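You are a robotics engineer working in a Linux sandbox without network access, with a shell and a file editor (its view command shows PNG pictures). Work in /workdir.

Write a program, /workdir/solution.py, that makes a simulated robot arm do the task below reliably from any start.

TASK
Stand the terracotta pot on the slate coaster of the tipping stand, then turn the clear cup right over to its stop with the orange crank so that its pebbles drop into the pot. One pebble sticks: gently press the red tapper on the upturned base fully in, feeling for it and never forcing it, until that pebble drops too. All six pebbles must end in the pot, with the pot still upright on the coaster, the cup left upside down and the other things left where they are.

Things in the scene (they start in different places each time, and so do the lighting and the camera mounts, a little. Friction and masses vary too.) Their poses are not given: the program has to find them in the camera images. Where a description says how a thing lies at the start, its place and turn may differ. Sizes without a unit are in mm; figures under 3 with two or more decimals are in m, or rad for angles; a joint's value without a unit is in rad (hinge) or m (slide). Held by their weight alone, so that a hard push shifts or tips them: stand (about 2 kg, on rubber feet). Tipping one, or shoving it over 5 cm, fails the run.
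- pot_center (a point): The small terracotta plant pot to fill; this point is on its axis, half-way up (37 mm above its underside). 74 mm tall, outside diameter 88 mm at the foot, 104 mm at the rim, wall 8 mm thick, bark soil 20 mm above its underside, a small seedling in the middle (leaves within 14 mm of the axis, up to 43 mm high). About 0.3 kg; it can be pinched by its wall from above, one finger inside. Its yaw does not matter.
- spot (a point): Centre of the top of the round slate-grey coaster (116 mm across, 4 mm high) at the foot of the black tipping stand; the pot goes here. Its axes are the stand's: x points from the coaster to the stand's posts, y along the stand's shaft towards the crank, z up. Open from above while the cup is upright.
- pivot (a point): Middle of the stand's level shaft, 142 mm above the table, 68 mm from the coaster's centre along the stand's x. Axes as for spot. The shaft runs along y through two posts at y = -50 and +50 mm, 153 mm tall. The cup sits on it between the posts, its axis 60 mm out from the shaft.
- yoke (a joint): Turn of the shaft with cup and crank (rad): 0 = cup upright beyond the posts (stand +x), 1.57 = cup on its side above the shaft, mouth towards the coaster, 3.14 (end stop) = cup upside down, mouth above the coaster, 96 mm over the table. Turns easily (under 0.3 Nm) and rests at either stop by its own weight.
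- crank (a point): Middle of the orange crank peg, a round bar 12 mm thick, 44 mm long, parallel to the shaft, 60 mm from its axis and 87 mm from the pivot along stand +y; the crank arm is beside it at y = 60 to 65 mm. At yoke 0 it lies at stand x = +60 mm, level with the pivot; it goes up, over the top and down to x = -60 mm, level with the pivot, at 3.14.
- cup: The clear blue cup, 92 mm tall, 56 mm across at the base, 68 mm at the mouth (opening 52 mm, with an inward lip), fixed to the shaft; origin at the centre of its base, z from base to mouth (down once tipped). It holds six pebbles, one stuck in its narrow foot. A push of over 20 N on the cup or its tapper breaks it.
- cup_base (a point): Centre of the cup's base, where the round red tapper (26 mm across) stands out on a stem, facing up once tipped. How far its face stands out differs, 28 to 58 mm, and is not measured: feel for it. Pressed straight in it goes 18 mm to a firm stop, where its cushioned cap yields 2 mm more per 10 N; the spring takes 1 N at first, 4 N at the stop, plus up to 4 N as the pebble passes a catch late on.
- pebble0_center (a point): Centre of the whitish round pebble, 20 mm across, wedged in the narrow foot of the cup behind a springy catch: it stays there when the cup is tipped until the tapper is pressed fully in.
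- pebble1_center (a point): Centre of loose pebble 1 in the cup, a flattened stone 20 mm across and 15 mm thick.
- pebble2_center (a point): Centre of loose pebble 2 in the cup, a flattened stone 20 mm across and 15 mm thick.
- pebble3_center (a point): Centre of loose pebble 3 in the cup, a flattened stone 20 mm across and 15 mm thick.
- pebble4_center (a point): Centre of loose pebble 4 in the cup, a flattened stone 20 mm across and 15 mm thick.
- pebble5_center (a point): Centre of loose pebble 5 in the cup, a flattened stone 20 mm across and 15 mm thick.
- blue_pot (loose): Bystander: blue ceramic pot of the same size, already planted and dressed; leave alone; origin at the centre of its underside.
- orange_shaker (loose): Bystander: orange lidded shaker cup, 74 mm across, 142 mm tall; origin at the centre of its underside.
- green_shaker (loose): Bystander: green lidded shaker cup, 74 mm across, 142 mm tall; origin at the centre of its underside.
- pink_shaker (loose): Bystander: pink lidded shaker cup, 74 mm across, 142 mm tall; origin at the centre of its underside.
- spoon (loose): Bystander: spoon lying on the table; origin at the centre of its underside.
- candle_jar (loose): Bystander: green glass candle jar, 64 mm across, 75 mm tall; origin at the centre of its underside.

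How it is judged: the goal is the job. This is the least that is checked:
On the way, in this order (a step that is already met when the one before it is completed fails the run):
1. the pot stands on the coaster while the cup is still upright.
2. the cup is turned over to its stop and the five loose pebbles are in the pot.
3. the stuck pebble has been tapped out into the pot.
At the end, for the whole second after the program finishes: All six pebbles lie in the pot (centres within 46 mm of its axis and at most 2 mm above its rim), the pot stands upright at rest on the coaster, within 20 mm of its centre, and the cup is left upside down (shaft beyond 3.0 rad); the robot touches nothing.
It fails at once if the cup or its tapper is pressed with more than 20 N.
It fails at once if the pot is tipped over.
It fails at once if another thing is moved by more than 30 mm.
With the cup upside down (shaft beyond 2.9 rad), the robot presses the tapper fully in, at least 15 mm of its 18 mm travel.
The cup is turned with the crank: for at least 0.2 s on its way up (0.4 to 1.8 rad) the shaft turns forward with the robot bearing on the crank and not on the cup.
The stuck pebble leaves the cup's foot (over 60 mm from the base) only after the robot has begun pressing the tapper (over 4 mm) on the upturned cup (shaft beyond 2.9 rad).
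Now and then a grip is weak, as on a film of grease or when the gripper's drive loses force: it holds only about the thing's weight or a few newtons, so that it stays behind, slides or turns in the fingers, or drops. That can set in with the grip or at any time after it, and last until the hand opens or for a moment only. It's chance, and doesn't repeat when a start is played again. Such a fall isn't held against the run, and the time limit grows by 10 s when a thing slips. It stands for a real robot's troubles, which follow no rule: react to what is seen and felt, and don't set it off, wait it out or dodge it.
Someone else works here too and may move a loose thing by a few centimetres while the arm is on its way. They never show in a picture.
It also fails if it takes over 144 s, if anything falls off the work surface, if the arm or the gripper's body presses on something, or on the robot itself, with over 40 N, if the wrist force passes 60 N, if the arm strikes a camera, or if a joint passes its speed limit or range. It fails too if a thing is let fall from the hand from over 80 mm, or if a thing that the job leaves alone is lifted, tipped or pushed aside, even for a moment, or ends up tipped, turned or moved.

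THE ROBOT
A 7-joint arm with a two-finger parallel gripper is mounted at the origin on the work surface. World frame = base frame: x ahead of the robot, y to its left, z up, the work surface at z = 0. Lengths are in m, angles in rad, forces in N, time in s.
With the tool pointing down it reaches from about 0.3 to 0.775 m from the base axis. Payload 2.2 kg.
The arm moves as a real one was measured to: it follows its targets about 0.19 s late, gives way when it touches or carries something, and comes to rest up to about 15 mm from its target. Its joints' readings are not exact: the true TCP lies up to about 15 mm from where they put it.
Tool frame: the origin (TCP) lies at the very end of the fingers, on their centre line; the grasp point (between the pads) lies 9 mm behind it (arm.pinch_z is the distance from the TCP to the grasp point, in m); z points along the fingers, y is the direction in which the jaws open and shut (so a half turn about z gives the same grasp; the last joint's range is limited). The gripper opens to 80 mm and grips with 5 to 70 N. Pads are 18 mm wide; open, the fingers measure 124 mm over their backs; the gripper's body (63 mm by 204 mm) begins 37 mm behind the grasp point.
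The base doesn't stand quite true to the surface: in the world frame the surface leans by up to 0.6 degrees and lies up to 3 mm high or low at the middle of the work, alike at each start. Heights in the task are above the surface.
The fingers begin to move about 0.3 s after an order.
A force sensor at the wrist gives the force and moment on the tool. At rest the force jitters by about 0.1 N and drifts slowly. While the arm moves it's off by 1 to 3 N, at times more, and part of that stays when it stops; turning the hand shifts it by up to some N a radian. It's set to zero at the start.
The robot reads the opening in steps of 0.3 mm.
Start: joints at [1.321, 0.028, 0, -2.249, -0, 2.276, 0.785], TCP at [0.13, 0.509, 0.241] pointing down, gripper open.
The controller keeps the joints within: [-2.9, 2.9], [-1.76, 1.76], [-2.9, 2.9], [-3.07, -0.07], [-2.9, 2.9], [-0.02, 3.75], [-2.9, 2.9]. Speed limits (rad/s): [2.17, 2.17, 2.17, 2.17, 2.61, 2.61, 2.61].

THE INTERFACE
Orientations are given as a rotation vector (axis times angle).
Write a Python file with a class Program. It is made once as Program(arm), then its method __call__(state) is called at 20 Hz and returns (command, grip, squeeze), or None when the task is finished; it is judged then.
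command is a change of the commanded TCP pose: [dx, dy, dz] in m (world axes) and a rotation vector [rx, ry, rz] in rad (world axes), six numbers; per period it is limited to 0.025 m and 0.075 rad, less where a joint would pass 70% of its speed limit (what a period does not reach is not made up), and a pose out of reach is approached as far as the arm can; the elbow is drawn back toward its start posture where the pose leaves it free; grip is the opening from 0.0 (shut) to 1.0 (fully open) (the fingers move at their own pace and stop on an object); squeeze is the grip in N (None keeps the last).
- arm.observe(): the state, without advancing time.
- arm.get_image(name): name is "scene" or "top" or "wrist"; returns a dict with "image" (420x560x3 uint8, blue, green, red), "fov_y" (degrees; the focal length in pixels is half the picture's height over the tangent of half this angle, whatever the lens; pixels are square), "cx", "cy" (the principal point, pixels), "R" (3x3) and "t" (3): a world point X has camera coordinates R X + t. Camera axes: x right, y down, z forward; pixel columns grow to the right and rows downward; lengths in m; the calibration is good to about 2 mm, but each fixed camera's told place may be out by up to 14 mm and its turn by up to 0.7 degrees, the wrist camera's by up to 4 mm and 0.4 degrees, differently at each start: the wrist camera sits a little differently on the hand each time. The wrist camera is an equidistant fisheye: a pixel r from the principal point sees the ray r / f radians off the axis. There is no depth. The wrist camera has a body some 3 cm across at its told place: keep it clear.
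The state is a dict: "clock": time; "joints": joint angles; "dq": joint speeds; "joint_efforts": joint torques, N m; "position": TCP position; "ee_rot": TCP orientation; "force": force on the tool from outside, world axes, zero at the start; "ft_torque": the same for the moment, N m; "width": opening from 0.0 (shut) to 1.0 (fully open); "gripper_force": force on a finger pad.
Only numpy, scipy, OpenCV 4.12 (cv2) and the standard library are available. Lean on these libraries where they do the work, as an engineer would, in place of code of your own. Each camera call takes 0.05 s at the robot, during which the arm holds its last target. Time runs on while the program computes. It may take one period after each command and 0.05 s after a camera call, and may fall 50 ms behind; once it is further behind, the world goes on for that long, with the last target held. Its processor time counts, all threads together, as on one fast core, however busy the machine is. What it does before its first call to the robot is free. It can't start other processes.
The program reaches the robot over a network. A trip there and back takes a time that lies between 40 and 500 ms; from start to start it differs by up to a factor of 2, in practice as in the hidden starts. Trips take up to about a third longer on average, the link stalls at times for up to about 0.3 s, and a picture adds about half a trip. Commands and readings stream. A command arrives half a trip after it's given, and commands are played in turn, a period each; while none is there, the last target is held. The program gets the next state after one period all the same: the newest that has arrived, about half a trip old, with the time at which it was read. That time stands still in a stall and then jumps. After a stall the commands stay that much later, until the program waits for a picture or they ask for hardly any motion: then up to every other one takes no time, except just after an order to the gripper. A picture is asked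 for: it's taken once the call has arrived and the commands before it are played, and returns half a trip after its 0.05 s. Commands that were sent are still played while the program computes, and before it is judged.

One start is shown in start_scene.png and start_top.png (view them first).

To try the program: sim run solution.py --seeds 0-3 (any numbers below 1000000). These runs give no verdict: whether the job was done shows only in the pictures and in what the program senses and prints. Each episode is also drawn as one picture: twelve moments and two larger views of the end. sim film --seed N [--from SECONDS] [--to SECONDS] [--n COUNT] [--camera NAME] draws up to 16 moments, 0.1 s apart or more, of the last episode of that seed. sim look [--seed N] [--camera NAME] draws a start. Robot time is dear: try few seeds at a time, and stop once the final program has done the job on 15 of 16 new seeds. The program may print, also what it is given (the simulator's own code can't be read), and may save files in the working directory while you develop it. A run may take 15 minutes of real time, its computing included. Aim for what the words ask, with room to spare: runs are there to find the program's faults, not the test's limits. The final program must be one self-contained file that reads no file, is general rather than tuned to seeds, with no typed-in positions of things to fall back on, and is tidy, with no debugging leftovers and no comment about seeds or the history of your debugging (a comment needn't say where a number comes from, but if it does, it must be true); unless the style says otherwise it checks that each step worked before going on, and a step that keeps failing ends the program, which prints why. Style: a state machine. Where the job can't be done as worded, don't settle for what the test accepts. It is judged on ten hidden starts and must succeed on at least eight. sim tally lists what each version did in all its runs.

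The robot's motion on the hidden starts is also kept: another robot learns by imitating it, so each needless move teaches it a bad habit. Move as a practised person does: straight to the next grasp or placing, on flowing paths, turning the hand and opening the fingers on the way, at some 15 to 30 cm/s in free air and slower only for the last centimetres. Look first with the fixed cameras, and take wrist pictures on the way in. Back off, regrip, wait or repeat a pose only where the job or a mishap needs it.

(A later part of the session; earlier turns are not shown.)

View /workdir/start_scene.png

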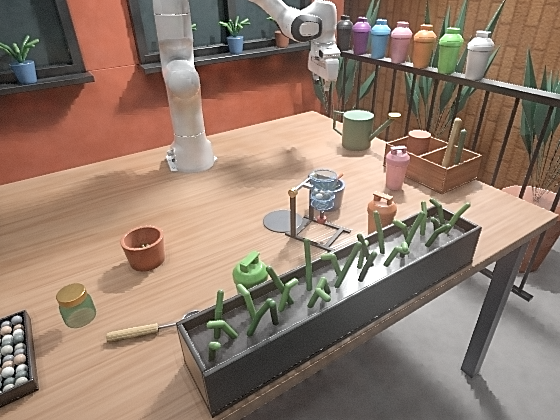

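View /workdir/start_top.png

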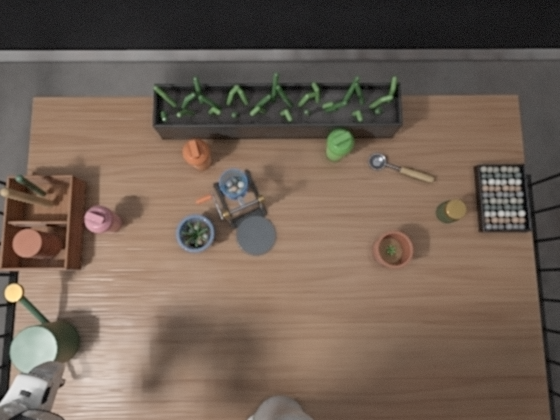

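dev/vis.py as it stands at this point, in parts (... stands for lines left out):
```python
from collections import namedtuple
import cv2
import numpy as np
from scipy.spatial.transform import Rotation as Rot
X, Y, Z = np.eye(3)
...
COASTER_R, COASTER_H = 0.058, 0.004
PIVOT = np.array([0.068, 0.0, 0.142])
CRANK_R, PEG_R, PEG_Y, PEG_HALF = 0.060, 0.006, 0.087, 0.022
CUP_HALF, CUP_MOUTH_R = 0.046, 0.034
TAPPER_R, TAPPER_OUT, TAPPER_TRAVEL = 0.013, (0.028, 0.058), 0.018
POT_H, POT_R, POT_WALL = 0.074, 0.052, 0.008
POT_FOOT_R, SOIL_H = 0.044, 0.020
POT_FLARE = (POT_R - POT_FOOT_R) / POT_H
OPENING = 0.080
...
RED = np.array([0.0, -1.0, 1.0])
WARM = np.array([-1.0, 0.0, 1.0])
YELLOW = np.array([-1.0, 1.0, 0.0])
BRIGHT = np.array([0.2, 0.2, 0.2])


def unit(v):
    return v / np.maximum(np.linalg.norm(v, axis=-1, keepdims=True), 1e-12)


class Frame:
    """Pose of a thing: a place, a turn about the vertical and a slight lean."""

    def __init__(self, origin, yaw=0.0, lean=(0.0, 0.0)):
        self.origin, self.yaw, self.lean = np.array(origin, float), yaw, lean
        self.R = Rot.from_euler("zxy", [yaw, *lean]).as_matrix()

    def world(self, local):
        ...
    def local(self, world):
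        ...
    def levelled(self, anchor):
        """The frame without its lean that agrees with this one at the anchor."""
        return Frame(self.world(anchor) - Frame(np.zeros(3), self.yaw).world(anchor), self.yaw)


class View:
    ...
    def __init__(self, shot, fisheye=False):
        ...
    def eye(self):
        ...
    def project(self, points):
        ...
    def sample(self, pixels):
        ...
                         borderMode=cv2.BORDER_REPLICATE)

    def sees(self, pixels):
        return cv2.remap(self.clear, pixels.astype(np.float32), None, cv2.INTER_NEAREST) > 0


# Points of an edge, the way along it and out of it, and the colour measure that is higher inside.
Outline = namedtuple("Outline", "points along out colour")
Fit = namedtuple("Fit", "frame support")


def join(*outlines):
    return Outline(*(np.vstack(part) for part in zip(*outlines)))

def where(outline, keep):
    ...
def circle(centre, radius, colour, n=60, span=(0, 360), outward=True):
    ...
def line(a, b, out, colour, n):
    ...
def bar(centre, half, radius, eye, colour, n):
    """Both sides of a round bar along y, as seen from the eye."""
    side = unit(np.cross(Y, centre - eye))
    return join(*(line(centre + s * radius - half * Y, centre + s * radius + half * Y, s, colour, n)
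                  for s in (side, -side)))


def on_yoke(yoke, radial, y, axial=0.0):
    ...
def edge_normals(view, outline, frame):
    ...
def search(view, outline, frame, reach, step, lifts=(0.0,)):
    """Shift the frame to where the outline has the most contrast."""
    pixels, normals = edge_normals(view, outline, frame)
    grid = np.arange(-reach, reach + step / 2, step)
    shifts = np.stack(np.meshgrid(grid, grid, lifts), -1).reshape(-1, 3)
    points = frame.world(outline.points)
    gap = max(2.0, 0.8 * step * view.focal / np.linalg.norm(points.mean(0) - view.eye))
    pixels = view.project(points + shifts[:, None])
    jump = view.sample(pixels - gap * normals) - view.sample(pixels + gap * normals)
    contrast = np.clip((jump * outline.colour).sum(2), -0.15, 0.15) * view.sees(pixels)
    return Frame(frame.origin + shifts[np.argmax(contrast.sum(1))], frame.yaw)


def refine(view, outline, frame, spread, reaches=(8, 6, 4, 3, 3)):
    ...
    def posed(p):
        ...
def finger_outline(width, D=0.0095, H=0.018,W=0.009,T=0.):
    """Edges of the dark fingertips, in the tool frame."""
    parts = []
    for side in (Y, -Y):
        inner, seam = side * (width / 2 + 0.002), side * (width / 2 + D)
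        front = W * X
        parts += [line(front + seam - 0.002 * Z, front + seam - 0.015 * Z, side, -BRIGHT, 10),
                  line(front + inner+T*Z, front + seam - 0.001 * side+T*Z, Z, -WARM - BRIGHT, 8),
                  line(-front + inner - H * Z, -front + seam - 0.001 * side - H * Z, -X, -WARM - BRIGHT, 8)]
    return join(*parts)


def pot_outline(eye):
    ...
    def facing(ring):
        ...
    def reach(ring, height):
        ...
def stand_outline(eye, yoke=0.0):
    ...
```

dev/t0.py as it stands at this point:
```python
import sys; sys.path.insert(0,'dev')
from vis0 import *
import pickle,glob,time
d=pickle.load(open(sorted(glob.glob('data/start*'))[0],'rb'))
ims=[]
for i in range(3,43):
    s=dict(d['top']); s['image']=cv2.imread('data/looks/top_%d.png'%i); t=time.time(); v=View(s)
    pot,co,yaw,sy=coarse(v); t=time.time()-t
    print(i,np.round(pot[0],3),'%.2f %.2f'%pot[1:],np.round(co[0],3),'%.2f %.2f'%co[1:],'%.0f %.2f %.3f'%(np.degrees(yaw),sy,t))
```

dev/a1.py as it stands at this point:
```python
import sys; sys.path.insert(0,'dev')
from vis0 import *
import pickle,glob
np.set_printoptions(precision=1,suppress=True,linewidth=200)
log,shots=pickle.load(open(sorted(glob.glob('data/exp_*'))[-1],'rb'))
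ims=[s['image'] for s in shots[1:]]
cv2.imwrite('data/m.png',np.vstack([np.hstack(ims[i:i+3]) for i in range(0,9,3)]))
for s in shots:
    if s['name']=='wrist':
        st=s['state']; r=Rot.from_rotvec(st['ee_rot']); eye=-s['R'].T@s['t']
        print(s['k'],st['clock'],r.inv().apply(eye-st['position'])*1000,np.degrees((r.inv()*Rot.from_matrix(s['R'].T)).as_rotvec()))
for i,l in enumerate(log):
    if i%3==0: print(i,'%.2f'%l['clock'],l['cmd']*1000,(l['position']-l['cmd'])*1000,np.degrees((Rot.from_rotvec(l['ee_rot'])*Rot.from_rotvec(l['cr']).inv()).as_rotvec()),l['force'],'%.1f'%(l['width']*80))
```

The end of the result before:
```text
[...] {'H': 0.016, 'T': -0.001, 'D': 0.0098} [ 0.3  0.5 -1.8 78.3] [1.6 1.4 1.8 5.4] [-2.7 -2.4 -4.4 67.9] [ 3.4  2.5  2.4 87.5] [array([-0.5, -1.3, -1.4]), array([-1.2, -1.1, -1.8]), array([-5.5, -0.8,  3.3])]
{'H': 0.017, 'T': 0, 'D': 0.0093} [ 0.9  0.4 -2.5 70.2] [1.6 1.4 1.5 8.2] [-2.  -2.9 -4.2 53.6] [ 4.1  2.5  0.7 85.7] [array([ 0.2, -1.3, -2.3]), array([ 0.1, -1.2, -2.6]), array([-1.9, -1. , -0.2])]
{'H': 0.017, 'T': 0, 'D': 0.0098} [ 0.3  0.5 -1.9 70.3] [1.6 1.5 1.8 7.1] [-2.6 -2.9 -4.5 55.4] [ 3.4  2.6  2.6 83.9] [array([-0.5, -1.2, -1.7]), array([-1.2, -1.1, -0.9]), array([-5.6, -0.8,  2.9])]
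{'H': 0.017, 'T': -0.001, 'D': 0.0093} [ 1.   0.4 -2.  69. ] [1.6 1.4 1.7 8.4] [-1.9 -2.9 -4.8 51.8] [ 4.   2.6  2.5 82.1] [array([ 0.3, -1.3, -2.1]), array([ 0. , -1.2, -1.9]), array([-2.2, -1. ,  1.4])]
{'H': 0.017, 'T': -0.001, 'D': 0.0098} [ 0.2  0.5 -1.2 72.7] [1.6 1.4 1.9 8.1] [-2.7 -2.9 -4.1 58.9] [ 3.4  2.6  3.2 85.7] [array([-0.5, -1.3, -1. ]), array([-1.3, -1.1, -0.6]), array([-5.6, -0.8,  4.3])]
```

```bash
cd /workdir; cat > solution.py <<'E'
"""Stand the pot on the coaster, tip the cup with its crank, and tap out the stuck pebble.

The top camera gives the layout. The arm's readings are off by an amount that changes from place
to place, so each contact is aimed with a wrist picture taken just before it.
"""
from collections import Counter, deque, namedtuple

import cv2
import numpy as np
from scipy.interpolate import BSpline
from scipy.spatial.transform import Rotation as Rot

X, Y, Z = np.eye(3)
PERIOD = 0.05

# The stand, in its own frame: the origin lies on the table under the coaster's centre.
COASTER_R, COASTER_H = 0.058, 0.004
PIVOT = np.array([0.068, 0.0, 0.142])
CRANK_R, PEG_R, PEG_Y, PEG_HALF = 0.060, 0.006, 0.087, 0.022
POST_Y, POST_HALF, BEARING_R = 0.050, 0.006, 0.011
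RAIL_X, RAIL_Y = (0.043, 0.193), 0.055
CUP_HALF, CUP_MOUTH_R, CUP_BASE_R = 0.046, 0.034, 0.028
TAPPER_R, TAPPER_OUT, TAPPER_TRAVEL = 0.013, (0.028, 0.058), 0.018

# The pot.
POT_H, POT_R, POT_FOOT_R, POT_WALL, SOIL_H = 0.074, 0.052, 0.044, 0.008, 0.020
POT_FLARE = (POT_R - POT_FOOT_R) / POT_H

# The hand and how it holds things.
FULL_OPENING = 0.080
POT_OPENING, POT_SQUEEZE, POT_DEPTH, POT_LIFT = 0.036, 60.0, 0.021, 0.028
PINCH_R = POT_R - POT_WALL / 2 - POT_FLARE * POT_DEPTH
PEG_OPENING, PEG_SQUEEZE, PEG_DEPTH = 0.030, 15.0, 0.011
PRESS_AIM, PRESS_DONE = 13.0, 10.5

# Colour measures: weights on the logarithms of (blue, green, red).
RED = np.array([0.0, -1.0, 1.0])
WARM = np.array([-1.0, 0.0, 1.0])
YELLOW = np.array([-1.0, 1.0, 0.0])
BRIGHT = np.array([0.2, 0.2, 0.2])


# ---------------------------------------------------------------- geometry

def norm(v):
    return np.linalg.norm(v, axis=-1)


def unit(v):
    return v / np.maximum(norm(v), 1e-12)[..., None]


def capped(v, limit):
    return v * min(1.0, limit / max(norm(v), 1e-12))


class Frame:
    """Pose of a thing: a place, a turn about the vertical and a slight lean."""

    def __init__(self, origin, yaw=0.0, lean=(0.0, 0.0)):
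        self.origin, self.yaw, self.lean = np.array(origin, float), yaw, lean
        self.R = Rot.from_euler("zxy", [yaw, *lean]).as_matrix()

    def world(self, local):
        return np.asarray(local) @ self.R.T + self.origin

    def local(self, world):
        return (np.asarray(world) - self.origin) @ self.R

    def shifted(self, shift):
        return Frame(self.origin + shift, self.yaw, self.lean)

    def levelled(self, anchor):
        """The frame without its lean that agrees with this one at the anchor."""
        return Frame(self.world(anchor) - Frame(np.zeros(3), self.yaw).world(anchor), self.yaw)


def on_yoke(yoke, y=0.0, axial=0.0):
    """Stand coordinates of a point that turns with the shaft; axial runs to the cup's mouth."""
    c, s = np.cos(yoke), np.sin(yoke)
    return PIVOT + [CRANK_R * c - axial * s, y, CRANK_R * s + axial * c]


def hand_turn(yaw, tilt=0.0):
    """Fingers down, the jaws' axis along the heading `yaw`, the camera to the left of it."""
    return Rot.from_euler("xz", [np.pi - tilt, yaw + np.pi / 2])


def pinch_point(pot, yaw):
    """The TCP that pinches the pot's wall with the pot's axis ahead on the heading `yaw`."""
    return Frame(pot, yaw).world([-PINCH_R, 0.0, POT_H - POT_DEPTH])


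def spline(controls, n=200):
    k = min(2, len(controls) - 1)
    knots = np.r_[np.zeros(k), np.linspace(0, 1, len(controls) - k + 1), np.ones(k)]
    return BSpline(knots, np.array(controls), k)(np.linspace(0, 1, n))


def ease(u):
    return u * u * (3 - 2 * u)


def timed(path, speed, gentle, accel=0.7, creep=0.05):
    """One point of the path and its progress per period; the last `gentle` metres are slow."""
    s = np.r_[0, np.cumsum(norm(np.diff(path, axis=0)) + 1e-9)]
    bend = norm(np.gradient(unit(np.gradient(path, axis=0)), s, axis=0))
    v = np.minimum(speed, np.sqrt(accel / (bend + 1e-6)))
    v[s > s[-1] - gentle] = min(creep, speed)
    v[[0, -1]] = 0.01
    v = np.sqrt((v ** 2 + 2 * accel * np.abs(s[:, None] - s)).min(1))
    t = np.r_[0, np.cumsum(2 * np.diff(s) / (v[1:] + v[:-1]))]
    ticks = np.linspace(0, t[-1], int(t[-1] / PERIOD) + 2)[1:]
    return np.column_stack([np.interp(ticks, t, c) for c in path.T]), ticks / t[-1]


# ---------------------------------------------------------------- pictures

class View:
    """A picture with its camera; `clear` marks the pixels that nothing known is in front of."""

    def __init__(self, shot, fisheye=False):
        self.log = np.log(cv2.GaussianBlur(shot["image"].astype(np.float32), (0, 0), 0.7) + 12)
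        self.R, self.t = np.array(shot["R"]), np.array(shot["t"])
        self.focal = self.log.shape[0] / 2 / np.tan(np.radians(shot["fov_y"]) / 2)
        self.centre = np.array([shot["cx"], shot["cy"]])
        self.fisheye = fisheye
        self.clear = np.ones(self.log.shape[:2], np.uint8)

    @property
    def eye(self):
        return -self.R.T @ self.t

    def project(self, points):
        c = np.asarray(points) @ self.R.T + self.t
        if not self.fisheye:
            return self.centre + self.focal * c[..., :2] / c[..., 2:]
        r = np.hypot(c[..., 0], c[..., 1]) + 1e-12
        return self.centre + c[..., :2] * (self.focal * np.arctan2(r, c[..., 2]) / r)[..., None]

    def sample(self, pixels):
        return cv2.remap(self.log, pixels.astype(np.float32), None, cv2.INTER_LINEAR,
                         borderMode=cv2.BORDER_REPLICATE)

    def sees(self, pixels):
        return cv2.remap(self.clear, pixels.astype(np.float32), None, cv2.INTER_NEAREST) > 0

    def hide(self, points):
        """Mark the hull of these points as blocked."""
        hull = cv2.convexHull(self.project(points).round().astype(np.int32))
        cv2.fillConvexPoly(self.clear, hull, 0)


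# Points of an edge, the way along it and out of it, and the colour measure that is higher inside.
Outline = namedtuple("Outline", "points along out colour")
# The support is the share of the outline in view that lies on an edge; `count` is how many points do.
Fit = namedtuple("Fit", "frame support count")


def join(*outlines):
    return Outline(*(np.vstack(part) for part in zip(*outlines)))


def where(outline, keep):
    return Outline(*(part[keep] for part in outline))


def circle(centre, radius, colour, n, span=(-180, 180), axes=(X, Y), outward=True):
    a = np.radians(np.linspace(*span, n, endpoint=False))[:, None]
    out = np.cos(a) * axes[0] + np.sin(a) * axes[1]
    return Outline(centre + radius * out, np.cross(np.cross(*axes), out), out if outward else -out,
                   np.tile(colour, (n, 1)))


def line(a, b, out, colour, n):
    a, b = np.asarray(a), np.asarray(b)
    return Outline(np.linspace(a, b, n), *(np.tile(v, (n, 1)) for v in (unit(b - a), out, colour)))


def bar(centre, half, radius, eye, colour, n):
    """Both sides of a round bar along y, as seen from the eye."""
    side = unit(np.cross(Y, centre - eye))
    return join(*(line(centre + s * radius - half * Y, centre + s * radius + half * Y, s, colour, n)
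                  for s in (side, -side)))


def box(low, high):
    return np.stack(np.meshgrid(*zip(low, high)), -1).reshape(-1, 3)


def finger_outline(width):
    """Edges of the dark fingertips, in the tool frame."""
    parts = []
    for side in (Y, -Y):
        seam = side * (width / 2 + 0.0098)
        tip, heel = seam + [0.0088, 0, -0.0028], seam + [-0.0082, 0, -0.0178]
        parts += [line(tip - 0.001 * Z, tip - 0.013 * Z, side, -BRIGHT, 12),
                  line(tip - 0.007 * side, tip + 0.003 * side, Z, -WARM, 8),
                  line(heel - 0.007 * side, heel - 0.001 * side, -X, -WARM, 8)]
    return join(*parts)


def pot_outline(eye):
    """Where terracotta ends against the table and against the soil."""
    def facing(ring):
        return ((eye - ring.points) * (ring.out - POT_FLARE * Z)).sum(1) > 0

    def sight_radius(ring, height):
        sight = ring.points - eye
        return norm((eye + sight * (height - eye[2]) / sight[:, 2:])[:, :2])

    rim, foot = circle(POT_H * Z, POT_R, RED, 90), circle(0.001 * Z, POT_FOOT_R, RED, 40)
    soil = circle(SOIL_H * Z, POT_FOOT_R - POT_WALL + SOIL_H * POT_FLARE, RED, 50, outward=False)
    mouth = circle(POT_H * Z, POT_R - POT_WALL, RED, 60, outward=False)
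    return join(where(rim, ~facing(rim)),
                where(foot, facing(foot) & (sight_radius(foot, POT_H) > POT_R + 0.003)),
                where(soil, sight_radius(soil, POT_H) < POT_R - POT_WALL - 0.002),
                where(mouth, sight_radius(mouth, SOIL_H) < POT_FOOT_R - POT_WALL))


def pot_hull(frame):
    return frame.world(join(circle(POT_H * Z, POT_R + 0.002, RED, 36),
                            circle(0 * Z, POT_FOOT_R + 0.002, RED, 36)).points)


def foot_outline(eye):
    """The coaster and the rail on the crank's side."""
    start = np.array([RAIL_X[0], RAIL_Y, 0.002])
    return join(circle(COASTER_H * Z, COASTER_R, -WARM, 90, (45, 315)),
                line(start + 0.002 * X, start + 0.07 * X, Y, -WARM - BRIGHT, 14),
                line(start - 0.001 * Y, start - 0.008 * Y, -X, -WARM - BRIGHT, 4))


def peg_outline(eye, yoke):
    peg = on_yoke(yoke, PEG_Y)
    up = unit((eye - peg) * [1, 0, 1])
    ends = (circle(peg + s * PEG_HALF * Y, PEG_R - 0.0005, RED, 8, (-60, 75), (-s * up, np.cross(Y, up)))
            for s in (1, -1))
    return join(bar(peg, 0.018, PEG_R, eye, RED, 16), *ends)


def stand_outline(eye, yoke):
    bearings = (bar(PIVOT + y * Y, 0.004, BEARING_R, eye, YELLOW, 4) for y in (POST_Y, -POST_Y))
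    return join(foot_outline(eye), peg_outline(eye, yoke), *bearings)


def tapper_outline(eye):
    return circle(0 * Z, TAPPER_R, RED, 48)


def edge_normals(view, outline, frame):
    pixels = view.project(frame.world(outline.points))
    along = unit(view.project(frame.world(outline.points + 1e-4 * outline.along)) - pixels)
    out = view.project(frame.world(outline.points + 1e-4 * outline.out)) - pixels
    normals = along[:, ::-1] * [1, -1]
    return pixels, normals * np.sign((normals * out).sum(1))[:, None]


def search(view, outline, frame, reach, step, lifts=(0.0,)):
    """Shift the frame to where the outline has the most contrast."""
    normals = edge_normals(view, outline, frame)[1]
    grid = np.arange(-reach, reach + step / 2, step)
    shifts = np.stack(np.meshgrid(grid, grid, lifts), -1).reshape(-1, 3)
    points = frame.world(outline.points)
    gap = max(2.0, 0.8 * step * view.focal / norm(points.mean(0) - view.eye))
    pixels = view.project(points + shifts[:, None])
    jump = view.sample(pixels - gap * normals) - view.sample(pixels + gap * normals)
    contrast = np.clip(np.einsum("snc,nc->sn", jump, outline.colour), -0.15, 0.15)
    return frame.shifted(shifts[np.argmax((contrast * view.sees(pixels)).sum(1))])


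def refine(view, outline, frame, spread, reaches=(10, 7, 5, 3, 3)):
    """Fit place, yaw and lean to the nearest edges; `spread` is how far each is expected to move."""
    def posed(p):
        return Frame(p[:3], p[3], p[4:])

    start = np.r_[frame.origin, frame.yaw, frame.lean]
    pose, prior = start.copy(), np.diag(1 / np.square(spread))
    for reach in reaches:
        pixels, normals = edge_normals(view, outline, posed(pose))
        steps = np.arange(-reach - 1, reach + 1.1, 0.25)
        profile = view.sample(pixels[:, None] + steps[:, None] * normals[:, None])
        profile = np.einsum("nsc,nc->ns", profile, outline.colour)
        fall = profile[:, :-8] - profile[:, 8:]
        offset = miss = steps[4:-4][fall.argmax(1)]
        in_view = view.sees(pixels[None])[0]
        found = (fall.max(1) > 0.035) & in_view
        slope = np.array([((view.project(posed(p).world(outline.points)) - pixels) * normals).sum(1)
                          for p in pose + 1e-4 * np.eye(6)]).T / 1e-4
        for scale in reach * np.array([1.0, 0.7, 0.5, 0.4]):
            weighted = slope.T * (found / (1 + (miss / scale) ** 2) ** 2)
            change = np.linalg.solve(weighted @ slope + prior,
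                                     weighted @ offset + prior @ (start - pose))
            miss = offset - slope @ change
        pose += change
    count = int(np.sum(found & (np.abs(miss) < 2.0)))
    return Fit(posed(pose), count / max(1, in_view.sum()), count)


def locate(view, model, guess, reach, spread, step=0.004, lifts=(0.0,)):
    """Find a thing near its guessed frame; `model` gives its outline for an eye in its frame."""
    frame = search(view, model(guess.local(view.eye)), guess, reach, step, lifts)
    return refine(view, model(frame.local(view.eye)), frame, spread)


class Layout:
    """The table as the top camera sees it: pot, stand and the room left between other things."""

    STEP = 0.003
    LOW, HIGH = np.array([0.15, -0.60]), np.array([0.84, 0.60])

    def __init__(self, view):
        self.view = view
        self.grid = np.dstack(np.meshgrid(*(np.arange(a, b, self.STEP)
                                            for a, b in zip(self.LOW, self.HIGH)), indexing="ij"))
        self.pot, self.stand = self.find_pot(), self.find_stand()

    def plan(self, height):
        """The picture laid out on the level plane at this height."""
        return self.view.sample(self.view.project(
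            np.dstack([self.grid, np.full(self.grid.shape[:2], height)])))

    def ring(self, values, inner, outer):
        n = int(outer / self.STEP) + 1
        r = np.hypot(*np.mgrid[-n:n + 1, -n:n + 1]) * self.STEP
        kernel = (r >= inner) & (r <= outer)
        return cv2.filter2D(values.astype(np.float32), -1, kernel / kernel.sum(),
                            borderType=cv2.BORDER_REPLICATE)

    def peak(self, score, least):
        score = np.where(norm(self.grid) < 0.78, score, -np.inf)
        best = np.unravel_index(np.argmax(score), score.shape)
        return np.r_[self.grid[best], 0.0] if score[best] > least else None

    def find_pot(self):
        """A red ring, redder than the table around it, with a seedling in the middle."""
        red = self.plan(POT_H) @ RED
        rim = self.ring(red, 0.043, 0.051)
        place = self.peak(np.minimum.reduce([
            rim - self.ring(red, 0.058, 0.068), rim - np.median(red),
            0.5 * (rim - self.ring(self.plan(0.04) @ RED, 0, 0.012))]), 0.04)
        return None if place is None else Frame(place)

    def find_stand(self):
        """An even grey disc, with the blue cup and the orange peg giving the heading."""
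        plan = self.plan(COASTER_H)
        grey = (np.abs(plan @ WARM + 0.15) < 0.2) & (np.abs(plan @ RED + 0.06) < 0.12)
        light = plan.mean(2)
        uneven = np.sqrt(np.abs(self.ring(light ** 2, 0, 0.05) - self.ring(light, 0, 0.05) ** 2))
        place = self.peak(self.ring(grey, 0, 0.056) - self.ring(grey, 0.061, 0.072) - uneven, 0.55)
        if place is None:
            return None
        frames = [Frame(place, yaw) for yaw in np.radians(np.arange(-90, 91, 2))]

        def mean(points, colour):
            pixels = self.view.project([f.world(points) for f in frames])
            return (self.view.sample(pixels) @ colour).mean(1)

        cup, around = (circle(on_yoke(0, 0, 0.04), r, WARM, 24).points for r in (0.029, 0.042))
        peg = [on_yoke(0, PEG_Y + y) for y in np.linspace(-0.015, 0.015, 6)]
        frame = frames[np.argmax(mean(around, WARM) - mean(cup, WARM) + mean(peg, RED))]
        return refine(self.view, stand_outline(frame.local(self.view.eye), 0.0), frame,
                      [0.005, 0.005, 1e-4, 0.05, 1e-4, 1e-4], (3, 2, 2)).frame

    def room_map(self):
        """Distance to the nearest tall thing other than the pot, over the grid."""
        plan = self.plan(0.10)
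        tint = np.dstack([plan @ RED, plan @ YELLOW])
        foreign = norm(tint - np.median(tint, (0, 1))) > 0.15
        local = self.stand.local(np.dstack([self.grid, np.zeros(foreign.shape)]))
        x, y = local[..., 0], local[..., 1]
        foreign &= norm(self.grid - self.pot.origin[:2]) > POT_R + 0.012
        foreign &= (np.hypot(x, y) > COASTER_R + 0.02) & ((np.abs(x - 0.12) > 0.12) | (np.abs(y) > 0.07))
        cores = self.ring(foreign, 0, 0.022) > 0.75
        taken = self.ring(cores, 0, 0.018) > 0.001
        taken |= (x > PIVOT[0] - BEARING_R) & (x < PIVOT[0] + CRANK_R + CUP_MOUTH_R) & (np.abs(y) < 0.064)
        taken |= (np.abs(x - PIVOT[0] - CRANK_R) < PEG_R) & (np.abs(y - PEG_Y) < PEG_HALF)
        return cv2.distanceTransform((~taken).astype(np.uint8), cv2.DIST_L2, 5) * self.STEP


class Planner:
    """Chooses where to pinch the pot and how to carry it, seen from above."""

    # Discs (x, y, radius) about the pot's axis that cover the pot, the hand's body and its camera.
    DISCS = np.array([[0, 0, POT_R], [0.018, 0, 0.032], [-0.015, 0, 0.034], [-0.05, 0, 0.034],
                      [-0.085, 0, 0.034], [-0.122, 0, 0.034], [-0.06, 0.08, 0.02]])
    ENOUGH = 0.04

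    def __init__(self, layout):
        self.room = layout.room_map()
        self.shift = np.zeros(3)

    def clearance(self, places, yaws):
        """Room around each disc, for each place of the pot and heading of the hand."""
        places, yaws = np.atleast_2d(places) - self.shift, np.atleast_1d(yaws)
        centres = (places[:, :1] + 1j * places[:, 1:2]
                   + np.exp(1j * yaws)[:, None] * (self.DISCS[:, 0] + 1j * self.DISCS[:, 1]))
        rows, columns = (((part - low) / Layout.STEP).astype(np.float32)
                         for part, low in zip((centres.real, centres.imag), Layout.LOW))
        room = cv2.remap(self.room, columns, rows, cv2.INTER_LINEAR, borderMode=cv2.BORDER_REPLICATE)
        return np.minimum(room - self.DISCS[:, 2], self.ENOUGH)

    def pinch_yaw(self, pot, stand):
        """The heading nearest the stand's that leaves the hand room and the last joint in range."""
        turns = np.radians(np.arange(-80, 81, 10))
        turns = turns[stand.yaw + turns - np.arctan2(pot[1], pot[0]) < 1.7]
        room = self.clearance(pot, stand.yaw + turns)[:, 1:].min(1)
        return stand.yaw + turns[np.argmax(room - 0.015 * np.abs(turns))]

    def hover_place(self, pot, stand):
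        """A roomy place just short of the coaster, from which the wrist camera sees part of it."""
        wish = np.array([-0.025, np.clip(stand.local(pot)[1], -0.04, 0.0), 0.0])
        offsets = np.array([[x, y, 0] for x in (-0.02, -0.01, 0, 0.01) for y in (-0.02, -0.01, 0, 0.01, 0.02)])
        places = stand.world(wish + offsets)
        return places[np.argmax(self.clearance(places, stand.yaw).min(1) - 0.4 * norm(offsets))]

    def route(self, pot, yaw, goal, stand):
        """Control points of the shortest roomy curve for the pot."""
        a, b = stand.local(pot), stand.local(goal)
        yaws = yaw + (stand.yaw - yaw) * ease(np.linspace(0, 1, 30))
        routes = [stand.world([a, a + first * (b - a) - back * X, a + 0.75 * (b - a) - late * X, b])
                  for first in (0.05, 0.25) for back in (0, 0.03, 0.06, 0.10, 0.15)
                  for late in (0, 0.02, 0.04, 0.07)]

        def cost(route):
            path = spline(route, len(yaws))
            tight = self.ENOUGH - self.clearance(path, yaws).min(1)
            return norm(np.diff(path, axis=0)).sum() + 10 * tight.mean() + 5 * tight.max()

        return min(routes, key=cost)


# ---------------------------------------------------------------- arm

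class Servo:
    """Turns the wanted pose into commands, making up for joint friction and for what is left over."""

    # Modified Denavit-Hartenberg rows (a, d, alpha) and the last joint's distance to the TCP.
    LINKS = [(0, 0.333, 0), (0, 0, -90), (0, 0.316, 90), (0.0825, 0, 90), (-0.0825, 0.384, -90),
             (0, 0, 90), (0.088, 0, 90)]
    TOOL = 0.2192
    JOINT_STIFFNESS = np.diag([40.0, 30, 50, 25, 35, 25, 10])
    TOOL_STIFFNESS = np.diag([750.0, 750, 750, 15, 15, 15])
    FRICTION = np.array([0.7, 1.3, 0.5, 1.0, 0.4, 0.6, 0.3])
    BIAS = np.array([0.0, -0.5, 0.0, 0.0, 0.0, -0.2, 0.0])

    def __init__(self, state):
        self.position, self.turn = state["position"].copy(), Rot.from_rotvec(state["ee_rot"])
        self.aimed = self.sent = (self.position, self.turn)
        self.opening, self.squeeze = FULL_OPENING, PEG_SQUEEZE
        self.sliding = np.zeros(7)
        self.trim, self.trimming = np.zeros(3), True
        self.past = deque([(self.position, self.trim)] * 30, maxlen=30)
        self.delay = 8.0
        self.clock = state["clock"]

    def jacobian(self, joints):
        pose, frames = np.eye(4), []
        for (a, d, alpha), q in zip(self.LINKS, joints):
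            ca, sa, c, s = np.cos(np.radians(alpha)), np.sin(np.radians(alpha)), np.cos(q), np.sin(q)
            pose = pose @ [[c, -s, 0, a], [s * ca, c * ca, -sa, -sa * d], [s * sa, c * sa, ca, ca * d],
                           [0, 0, 0, 1]]
            frames.append(pose)
        axes, origins = np.array(frames)[:, :3, 2], np.array(frames)[:, :3, 3]
        return [np.vstack([np.cross(axes, origins[-1] + reach * axes[-1] - origins).T, axes.T])
                for reach in (self.TOOL, 0.107)]

    def expected(self, extra=0):
        """Where the newest state should show the TCP."""
        return self.past[min(round(self.delay) + extra, len(self.past) - 1)][0]

    def waited(self):
        """Account for the time a picture took."""
        for _ in range(round(self.delay)):
            self.past.appendleft(self.past[0])

    def learn(self, state):
        """Learn the delay from fast motion and the remaining offset from slow motion."""
        seen = state["position"]
        velocity = (self.expected(-1) - self.expected(1)) / (2 * PERIOD)
        if norm(velocity) > 0.12:
            nearest = np.argmin([norm(place - seen) for place, _ in self.past])
            self.delay += 0.15 * (np.clip(nearest, 1, 20) - self.delay)
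        elif self.trimming:
            error = self.expected() - seen - (self.trim - self.past[round(self.delay) + 3][1])
            moved = self.expected(-1) - self.expected(5)
            if norm(moved) > 0.001:
                error -= unit(moved) * (unit(moved) @ error)
            self.trim = capped(self.trim + 0.15 * capped(error, 0.005), 0.015)

    def command(self, state):
        if state["clock"] > self.clock:
            self.clock = state["clock"]
            self.learn(state)
        smooth = self.past[0][0]
        self.past.appendleft((smooth + 0.3 * (self.position - smooth), self.trim))

        aim = (self.position + self.trim, self.turn)
        tool, flange = self.jacobian(state["joints"])
        steps = np.linalg.pinv(tool, 1e-2) @ self.twist(self.aimed, aim)
        self.aimed = aim
        self.sliding = np.clip(self.sliding + np.clip(steps / 0.003, -0.5, 0.5), -1, 1)
        stiffness = self.JOINT_STIFFNESS + flange.T @ self.TOOL_STIFFNESS @ flange
        lead = tool @ np.linalg.solve(stiffness, self.FRICTION * self.sliding + self.BIAS)

        step = self.twist(self.sent, (aim[0] + lead[:3], Rot.from_rotvec(lead[3:]) * aim[1]))
        step = np.r_[capped(step[:3], 0.022), capped(step[3:], 0.06)]
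        self.sent = (self.sent[0] + step[:3], Rot.from_rotvec(step[3:]) * self.sent[1])
        return step, self.opening / FULL_OPENING, self.squeeze

    @staticmethod
    def twist(start, end):
        return np.r_[end[0] - start[0], (end[1] * start[1].inv()).as_rotvec()]


class WristCamera:
    """Takes wrist pictures, with the camera's place on the hand corrected by the fingertips."""

    def __init__(self, arm, state):
        self.arm = arm
        view = View(arm.get_image("wrist"), fisheye=True)
        view.t = view.t + view.R @ state["position"]
        view.R = view.R @ Rot.from_rotvec(state["ee_rot"]).as_matrix()
        self.mount_R, self.mount_t = view.R, view.t
        fingers = finger_outline(state["width"] * FULL_OPENING)
        frame = search(view, fingers, Frame(np.zeros(3)), 0.005, 0.001, (-0.003, 0, 0.003))
        fit = refine(view, fingers, frame, [0.003] * 3 + [0.005] * 3, (4, 3, 3, 3))
        self.correction = view.R @ fit.frame.origin if fit.support > 0.5 else np.zeros(3)

    def look(self, width):
        """A view with the hand masked out, and the TCP's place when it was taken."""
        view = View(self.arm.get_image("wrist"), fisheye=True)
        tool_R, tcp = view.R.T @ self.mount_R, view.R.T @ (self.mount_t - view.t)
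        view.t = view.t + self.correction
        tip = box([-0.010, width / 2 - 0.001, -0.019], [0.010, width / 2 + 0.015, 0.0])
        stem = np.vstack([box([-0.010, width / 2 + 0.008, -0.02], [0.011, width / 2 + 0.019, -0.017]),
                          box([-0.010, width / 2 + 0.008, -0.05], [0.012, width / 2 + 0.027, -0.035])])
        for part in (tip, stem):
            for side in (1, -1):
                view.hide((part * [1, side, 1]) @ tool_R.T + tcp)
        view.clear[-20:] = 0
        return view, tcp


# ---------------------------------------------------------------- the task

class Program:
    """A state machine. Each state is a generator that yields once a period and returns the next."""

    MAX_VISITS = 5
    DEADLINE = 135.0

    def __init__(self, arm):
        self.arm = arm
        self.state = self.servo = self.activity = None
        self.visits = Counter()
        self.trouble = None
        self.yoke = 0.0

    def __call__(self, state):
        self.state = state
        if self.servo is None:
            self.servo = Servo(state)
            self.enter(self.survey)
        while self.activity is not None:
            try:
                next(self.activity)
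                return self.servo.command(self.state)
            except StopIteration as finished:
                self.enter(finished.value)
        return None

    def enter(self, step):
        if step is not None and step != self.give_up:
            self.visits[step.__name__] += 1
            if self.visits[step.__name__] > self.MAX_VISITS:
                step = self.mishap(f"{step.__name__} keeps failing ({self.trouble})", self.give_up)
            elif self.state["clock"] > self.DEADLINE:
                step = self.mishap(f"out of time before {step.__name__}", self.give_up)
        self.activity = None if step is None else step()

    def mishap(self, why, step):
        self.trouble = why
        print(f"{self.state['clock']:.1f} s: {why}")
        return step

    # -- senses and motions shared by the states

    @property
    def width(self):
        return self.state["width"] * FULL_OPENING

    def look(self):
        view, tcp = self.camera.look(max(self.width, self.servo.opening))
        self.servo.waited()
        self.state = self.arm.observe()
        return view, tcp

    def move(self, controls, turn=None, speed=0.28, gentle=0.0, until=None):
        """Follow a smooth curve, turning on the way. True if `until` cut it short."""
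        servo = self.servo
        path = spline([servo.position, *controls])
        start = servo.turn
        swing = np.zeros(3) if turn is None else (turn * start.inv()).as_rotvec()
        length = norm(np.diff(path, axis=0)).sum()
        speed = min(speed, max(0.01, 0.6 * length / (norm(swing) + 1e-6)))
        for position, progress in zip(*timed(path, speed, gentle)):
            if until is not None and until():
                return True
            servo.position, servo.turn = position, Rot.from_rotvec(ease(progress) * swing) * start
            yield
        return False

    def wait(self, until, seconds):
        """Hold the pose until something is true. False if it never was."""
        for _ in range(round(seconds / PERIOD)):
            if until():
                return True
            yield
        return until()

    def close_on(self, thickness, squeeze):
        """Shut the fingers. True if they stop on something this thick."""
        self.servo.opening, self.servo.squeeze, self.servo.trimming = 0.0, squeeze, False
        yield from self.wait(lambda: self.width < 0.003 or (
            self.width < thickness + 0.003 and self.state["gripper_force"] > 0.6 * squeeze), 2.5)
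        return abs(self.width - thickness) < 0.004

    def let_go(self, opening):
        self.servo.opening = opening
        before = self.width
        yield from self.wait(lambda: self.width > min(before + 0.002, opening - 0.002), 2.0)

    def rise_to(self, height):
        """A point straight above the TCP, at least this high."""
        return np.r_[self.servo.position[:2], max(self.servo.position[2] + 0.002, height)]

    # -- states

    def survey(self):
        """Find the pot and the stand from above."""
        layout = Layout(View(self.arm.get_image("top")))
        if layout.pot is None or layout.stand is None:
            yield
            return self.mishap("the top camera does not show both pot and stand", self.survey)
        self.camera = WristCamera(self.arm, self.state)
        self.layout, self.planner = layout, Planner(layout)
        self.pot, self.stand = layout.pot, layout.stand
        return self.reach_pot

    def reach_pot(self):
        """Come in above the pot's wall and find the pot in the wrist picture."""
        servo = self.servo
        self.yaw = self.planner.pinch_yaw(self.pot.origin, self.stand)
        above = pinch_point(self.pot.origin, self.yaw) + 0.085 * Z
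        servo.opening, servo.trimming = POT_OPENING, True
        if norm((above - servo.position)[:2]) > 0.12:
            high = np.r_[above[:2], 0.25]
            controls = [self.rise_to(0.25) + 0.3 * (high - servo.position) * [1, 1, 0], high, above]
            if servo.position[2] < 0.2:
                controls.insert(0, self.rise_to(0.22))
        else:
            controls = [self.rise_to(above[2]), above]
        yield from self.move(controls, hand_turn(self.yaw, POT_FLARE))

        view, _ = self.look()
        fit = locate(view, pot_outline, self.pot, 0.072, [0.02, 0.02, 0.02, 1e-4, 0.01, 0.01],
                     lifts=(-0.008, 0.008))
        if fit.support < 0.45 or fit.count < 35:
            return self.mishap("the pot is not under the hand", self.search_pot)
        self.pot = fit.frame.levelled(POT_H * Z)
        if self.visits["reach_pot"] == 1:
            shift = self.pot.origin - self.layout.pot.origin
            if norm(shift[:2]) > 0.03:
                shift[:2] = 0
            self.planner.shift, self.stand = shift, self.stand.shifted(shift)
        return self.grasp_pot

    def search_pot(self):
        """Draw the arm out of the top camera's way and look for the pot again."""
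        aside = Rot.from_euler("z", 0.7 * np.sign(self.stand.origin[1] - self.pot.origin[1]))
        away = aside.apply(0.35 * unit(self.pot.origin * [1, 1, 0])) + 0.28 * Z
        yield from self.move([self.rise_to(0.28), away])
        pot = Layout(View(self.arm.get_image("top"))).pot
        self.servo.waited()
        if pot is None:
            return self.mishap("the pot is not standing anywhere in view", self.give_up)
        self.pot = pot.shifted(self.planner.shift)
        return self.reach_pot

    def grasp_pot(self):
        """Pinch the wall from above, one finger inside."""
        self.yaw = self.planner.pinch_yaw(self.pot.origin, self.stand)
        pinch, turn = pinch_point(self.pot.origin, self.yaw), hand_turn(self.yaw, POT_FLARE)
        back = -turn.apply(Z)
        self.unloaded = self.state["force"]
        yield from self.move([pinch + 0.065 * back, pinch + 0.04 * back, pinch], turn, 0.15, 0.015)
        held = yield from self.close_on(POT_WALL, POT_SQUEEZE)
        if not held or self.state["position"][2] > pinch[2] + 0.01:
            yield from self.let_go(POT_OPENING)
            return self.mishap("the fingers missed the pot's wall", self.reach_pot)
        self.wall, self.pinch_height = self.width, self.state["position"][2]
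        return self.carry_pot

    def pot_slipping(self):
        return abs(self.width - self.wall) > 0.0025

    def carry_pot(self):
        """Carry the pot low over the table to just short of the coaster, and find the coaster."""
        goal = self.planner.hover_place(self.pot.origin, self.stand)
        route = self.planner.route(self.pot.origin, self.yaw, goal, self.stand)
        yaws = self.yaw + (self.stand.yaw - self.yaw) * np.array([0, 0.15, 0.85, 1])
        controls = np.array([pinch_point(place, yaw) for place, yaw in zip(route, yaws)])
        controls[:, 2] = self.pinch_height + POT_LIFT
        turn = hand_turn(self.stand.yaw, POT_FLARE)
        if (yield from self.move([controls[0] - 0.008 * Z, *controls], turn, 0.2, until=self.pot_slipping)):
            return self.mishap("the pot slipped", self.recover_pot)
        return self.aim_pot

    def aim_pot(self):
        """See the held pot and the coaster in one picture."""
        self.servo.opening, opening = 0.0, self.servo.opening
        view, tcp = self.look()
        if self.pot_slipping():
            return self.mishap("the pot slipped", self.recover_pot)
        held = Frame(tcp - pinch_point(np.zeros(3), self.stand.yaw))
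        pot = locate(view, pot_outline, held, 0.009, [0.005, 0.005, 0.005, 1e-4, 0.05, 0.05], 0.003)
        view.hide(pot_hull(pot.frame))
        guess = Frame([*self.stand.origin[:2], self.pot.origin[2]], self.stand.yaw)
        stand = locate(view, foot_outline, guess, 0.048, [0.02, 0.02, 0.003, 0.02, 0.003, 0.003])
        if stand.count < 14 or stand.support < 0.5:
            yield from self.move([self.servo.position - 0.015 * self.stand.R[:, 1]], until=self.pot_slipping)
            return self.mishap("too little of the coaster is in view", self.aim_pot)
        self.stand = stand.frame.levelled(0 * Z)
        self.planner.shift = self.stand.origin - self.layout.stand.origin
        self.drop = tcp + self.stand.world([0.002, 0, COASTER_H]) - pot.frame.origin
        return self.place_pot

    def place_pot(self):
        """Set the pot down on the coaster's centre, feeling for it, and let go."""
        servo = self.servo
        carried = self.state["force"][2]

        def landed():
            return self.state["force"][2] > carried + 2.5

        above = np.r_[self.drop[:2], servo.position[2]]
        if (yield from self.move([above, above - 0.008 * Z, self.drop - 0.002 * Z],
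                                 hand_turn(self.stand.yaw, POT_FLARE), 0.1, 0.015, self.pot_slipping)):
            return self.mishap("the pot slipped", self.recover_pot)
        if not (yield from self.move([servo.position - 0.012 * Z], speed=0.008, until=landed)):
            if not (yield from self.wait(landed, 1.0)):
                return self.mishap("the coaster was not felt under the pot", self.recover_pot)
        yield from self.let_go(POT_OPENING - 0.006)
        self.pot = Frame(self.stand.world(COASTER_H * Z))
        return self.reach_crank

    def recover_pot(self):
        """Put down whatever is still in the fingers, then go for the pot again."""
        yaw = np.arctan2(*Rot.from_rotvec(self.state["ee_rot"]).apply(Y)[1::-1])
        place = self.state["position"] - pinch_point(np.zeros(3), yaw)
        yield from self.wait(lambda: self.width < 0.003, 0.6)
        if self.width > 0.003:
            carried = self.state["force"][2]
            yield from self.move([np.r_[self.servo.position[:2], self.pinch_height]], speed=0.04,
                                 until=lambda: self.state["force"][2] > carried + 4)
            place = self.state["position"] - pinch_point(np.zeros(3), yaw)
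            yield from self.let_go(POT_OPENING)
        self.pot = Frame([*place[:2], self.pot.origin[2]])
        return self.reach_pot

    def reach_crank(self):
        """Come in above the crank, check the pot, and find the peg."""
        servo, stand = self.servo, self.stand
        servo.opening, servo.trimming = PEG_OPENING, True
        lookout = stand.world([0.095, 0.072, 0.22])
        controls = [self.rise_to(lookout[2] - 0.07), self.rise_to(lookout[2] + 0.005), lookout]
        yield from self.move(controls if servo.position[2] < lookout[2] - 0.08 else controls[1:],
                             hand_turn(stand.yaw))

        view, _ = self.look()
        pot = locate(view, pot_outline, self.pot, 0.048, [0.02, 0.02, 0.003, 1e-4, 0.01, 0.01])
        view.hide(pot_hull(pot.frame))
        fit = locate(view, lambda eye: stand_outline(eye, 0.0), stand, 0.016,
                     [0.02, 0.02, 0.01, 0.05, 0.015, 0.015])
        peg = refine(view, peg_outline(fit.frame.local(view.eye), 0.0), fit.frame,
                     [0.005, 0.005, 0.002, 0.005, 1e-4, 1e-4], (5, 3, 3))
        if peg.support < 0.5:
            return self.mishap("the crank's peg is not in view", self.reach_crank)
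        self.stand = peg.frame.levelled(on_yoke(0.0, PEG_Y))
        if pot.support > 0.4 and norm(fit.frame.local(pot.frame.origin)[:2]) > 0.014:
            self.pot = pot.frame.levelled(0 * Z)
            return self.mishap("the pot stands off the coaster's centre", self.reach_pot)
        return self.grasp_crank

    def crank_point(self, yoke):
        return self.stand.world(on_yoke(yoke, PEG_Y + 0.002)) - PEG_DEPTH * Z

    def grasp_crank(self):
        """Pinch the peg from above."""
        grasp = self.crank_point(0.0)
        self.unloaded = self.state["force"]
        yield from self.move([grasp + 0.07 * Z, grasp + 0.04 * Z, grasp], hand_turn(self.stand.yaw),
                             0.15, 0.025)
        if not (yield from self.close_on(2 * PEG_R, PEG_SQUEEZE)):
            yield from self.let_go(PEG_OPENING)
            return self.mishap("the fingers missed the peg", self.reach_crank)
        return self.turn_crank

    def turn_crank(self):
        """Take the peg over the top and down to the stop."""
        servo = self.servo
        arc = np.array([self.crank_point(yoke) for yoke in np.linspace(0, np.pi + 0.04, 200)])
        for position in timed(arc, 0.07, 0.08, accel=0.2, creep=0.04)[0]:
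            if self.width < 0.008:
                yield from self.let_go(PEG_OPENING)
                return self.mishap("the peg slipped", self.reach_crank)
            servo.position = position
            yield
        yield from self.let_go(PEG_OPENING)
        return self.reach_tapper

    def reach_tapper(self):
        """Come in above the upturned cup with the fingers shut, and find the tapper."""
        servo = self.servo
        base = self.stand.world(on_yoke(np.pi, 0, -CUP_HALF))
        above = base + (TAPPER_OUT[1] + 0.034) * Z
        servo.trimming = True

        def shut_when_clear():
            if servo.position[2] > base[2]:
                servo.opening, servo.squeeze = 0.0, 30.0

        yield from self.move([self.rise_to(base[2] + 0.03), self.rise_to(above[2]), above],
                             until=shut_when_clear)
        view, _ = self.look()
        guess = Frame(base + np.mean(TAPPER_OUT) * Z)
        fit = locate(view, tapper_outline, guess, 0.012, [0.01, 0.01, 0.01, 1e-4, 1e-4, 1e-4], 0.002,
                     np.arange(-0.02, 0.021, 0.004))
        if fit.support < 0.5:
            return self.mishap("the tapper is not facing up", self.give_up)
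        self.tapper = fit.frame.origin
        return self.press_tapper

    def press_tapper(self):
        """Feel for the tapper and press it to its stop."""
        servo = self.servo
        yield from self.move([self.tapper + 0.025 * Z, self.tapper + 0.008 * Z], speed=0.08)
        free = self.state["force"][2]
        for _ in range(round(10 / PERIOD)):
            push = self.state["force"][2] - free
            if push > PRESS_DONE:
                break
            servo.trimming = self.state["position"][2] > self.tapper[2] + 0.003
            lowest = servo.expected(2)[2] - (PRESS_AIM - push) / 1300.0
            servo.position = servo.position - np.clip(servo.position[2] - lowest, 0, 0.015 * PERIOD) * Z
            yield
        return self.check_result

    def check_result(self):
        yield from self.move([self.tapper + 0.05 * Z], speed=0.15)
        self.look()
        return None

    def give_up(self):
        """Say why, and leave the hand clear of everything."""
        print(f"Stopped: {self.trouble}")
        if self.servo.opening == 0.0:
            yield from self.let_go(PEG_OPENING)
        yield from self.move([self.rise_to(0.30)])
E
cat > dev/hook.py <<'E'


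import pickle as _pk, time as _tm
_L=dict(log=[],shots=[],fits=[],ev=[])
class _Arm:
    def __init__(s,a): s.a=a; s.pinch_z=a.pinch_z
    def observe(s): return s.a.observe()
    def get_image(s,n):
        d=s.a.get_image(n); _L['shots'].append(dict(d,name=n,k=len(_L['log']),step=_L['ev'][-1][1])); return d
_ref=refine
def refine(view,outline,frame,*a,**k):
    f=_ref(view,outline,frame,*a,**k)
    px=view.project(f.frame.world(outline.points))
    _L['fits'].append(dict(shot=len(_L['shots'])-1,px=px,seen=view.sees(px[None])[0],o=f.frame.origin,yaw=f.frame.yaw,lean=f.frame.lean,sup=f.support,n=f.count,start=frame.origin)); return f
_P=Program
class Program(_P):
    def __init__(s,arm): super().__init__(_Arm(arm))
    def enter(s,step):
        _L['ev'].append((len(_L['log']),getattr(step,'__name__',None),s.state['clock'],{k:np.copy(getattr(s,k)) for k in ('drop','tapper','yaw') if hasattr(s,k)})); super().enter(step)
    def __call__(s,st):
        try: r=super().__call__(st)
        except Exception:
            import traceback; traceback.print_exc(); print(traceback.format_exc()); r=None
        v=s.servo
        _L['log'].append(dict(s.state,ref=v.position.copy(),rr=v.turn.as_rotvec(),exp=v.expected().copy(),sent=v.sent[0].copy(),trim=v.trim.copy(),delay=v.delay,op=v.opening,step=_L['ev'][-1][1]))
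        if r is None:
            for n in ('scene','top'): s.arm.get_image(n)
            fn='/workdir/data/run_%d.pkl'%int(_tm.time()*1000); _pk.dump(_L,open(fn,'wb')); print(fn,' '.join('%s@%.1f'%(e[1],e[2]) for e in _L['ev']))
        return r
E
cat > dev/go.sh <<'E'
cd /workdir; cat solution.py dev/hook.py > dev/dbg.py; sim run dev/dbg.py --seeds $1
E
cat > dev/show.py <<'E'
import sys,pickle,glob,cv2,numpy as np
from scipy.spatial.transform import Rotation as Rot
np.set_printoptions(precision=1,suppress=True,linewidth=220,floatmode='fixed')
fn=sys.argv[1]; fn=sorted(glob.glob('/workdir/data/run_*'))[int(fn)] if len(fn)<4 else fn
L=pickle.load(open(fn,'rb')); ims=[]
for i,s in enumerate(L['shots']):
    im=s['image'].copy()
    for j,f in enumerate(L['fits']):
        if f['shot']==i:
            print(i,s['step'],f['o']*1000,'from',f['start']*1000,'yaw %.1f'%np.degrees(f['yaw']),np.degrees(f['lean']),'sup %.2f n %d'%(f['sup'],f['n']))
            for p,k in zip(f['px'],f['seen']): cv2.circle(im,tuple(p.round().astype(int).tolist()),0,[(0,255,0),(255,255,0),(0,255,255)][j%3] if k else (255,0,255),-1)
    cv2.putText(im,'%d %s'%(i,s['step']),(5,15),0,.5,(255,255,255)); ims.append(im)
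while len(ims)%3: ims.append(0*ims[0])
cv2.imwrite('/workdir/data/m.png',np.vstack([np.hstack(ims[i:i+3]) for i in range(0,len(ims),3)]))
if len(sys.argv)>2:
    for i,l in enumerate(L['log']):
        if i%int(sys.argv[2])==0 and (len(sys.argv)<4 or l['step'] in sys.argv[3:]): print(i,'%.2f'%l['clock'],l['step'],l['ref']*1000,'pos',l['position']*1000,'e',(l['position']-l['exp'])*1000,'tr',l['trim']*1000,'F',l['force'],'w %.1f g %.0f d %.1f'%(l['width']*80,l['gripper_force'],l['delay']))
E
cat > dev/t0.py <<'E'
import sys; sys.path.insert(0,'/workdir')
from solution import *
import pickle,glob,time
d=pickle.load(open(sorted(glob.glob('data/start*'))[0],'rb'))
ims=[]
for i in range(3,43):
    s=dict(d['top']); s['image']=cv2.imread('data/looks/top_%d.png'%i); t=time.time(); l=Layout(View(s)); p=Planner(l); t1=time.time()
    yaw=p.pinch_yaw(l.pot.origin,l.stand); g=p.hover_place(l.pot.origin,l.stand); r=p.route(l.pot.origin,yaw,g,l.stand)
    path=spline(r,30); yaws=yaw+(l.stand.yaw-yaw)*ease(np.linspace(0,1,30))
    print(i,'%.3f %.3f'%(t1-t,time.time()-t1),round(np.degrees(yaw-l.stand.yaw)),np.round(l.stand.local(g)*1000),np.round(p.clearance(path,yaws).min()*1000))
    im=(np.exp(l.plan(.1))-12).clip(0,255).astype(np.uint8); im[p.room==0]//=2; im[p.room==0,2]+=120
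    P=lambda q:tuple(((q[:2]-l.LOW)/l.STEP)[::-1].round().astype(int).tolist())
    for q in path: cv2.circle(im,P(q),1,(0,255,0),-1)
    for q,y in ((path[0],yaw),(path[-1],l.stand.yaw)):
        for x in p.DISCS: cv2.circle(im,P(Frame(q,y).world([x[0],x[1],0])),int(x[2]/l.STEP),(255,255,255),1)
    ims.append(im[::-1,::-1])
cv2.imwrite('data/m.png',np.vstack([np.hstack(ims[i:i+5]) for i in range(0,40,5)]))
E
python3 dev/t0.py
```

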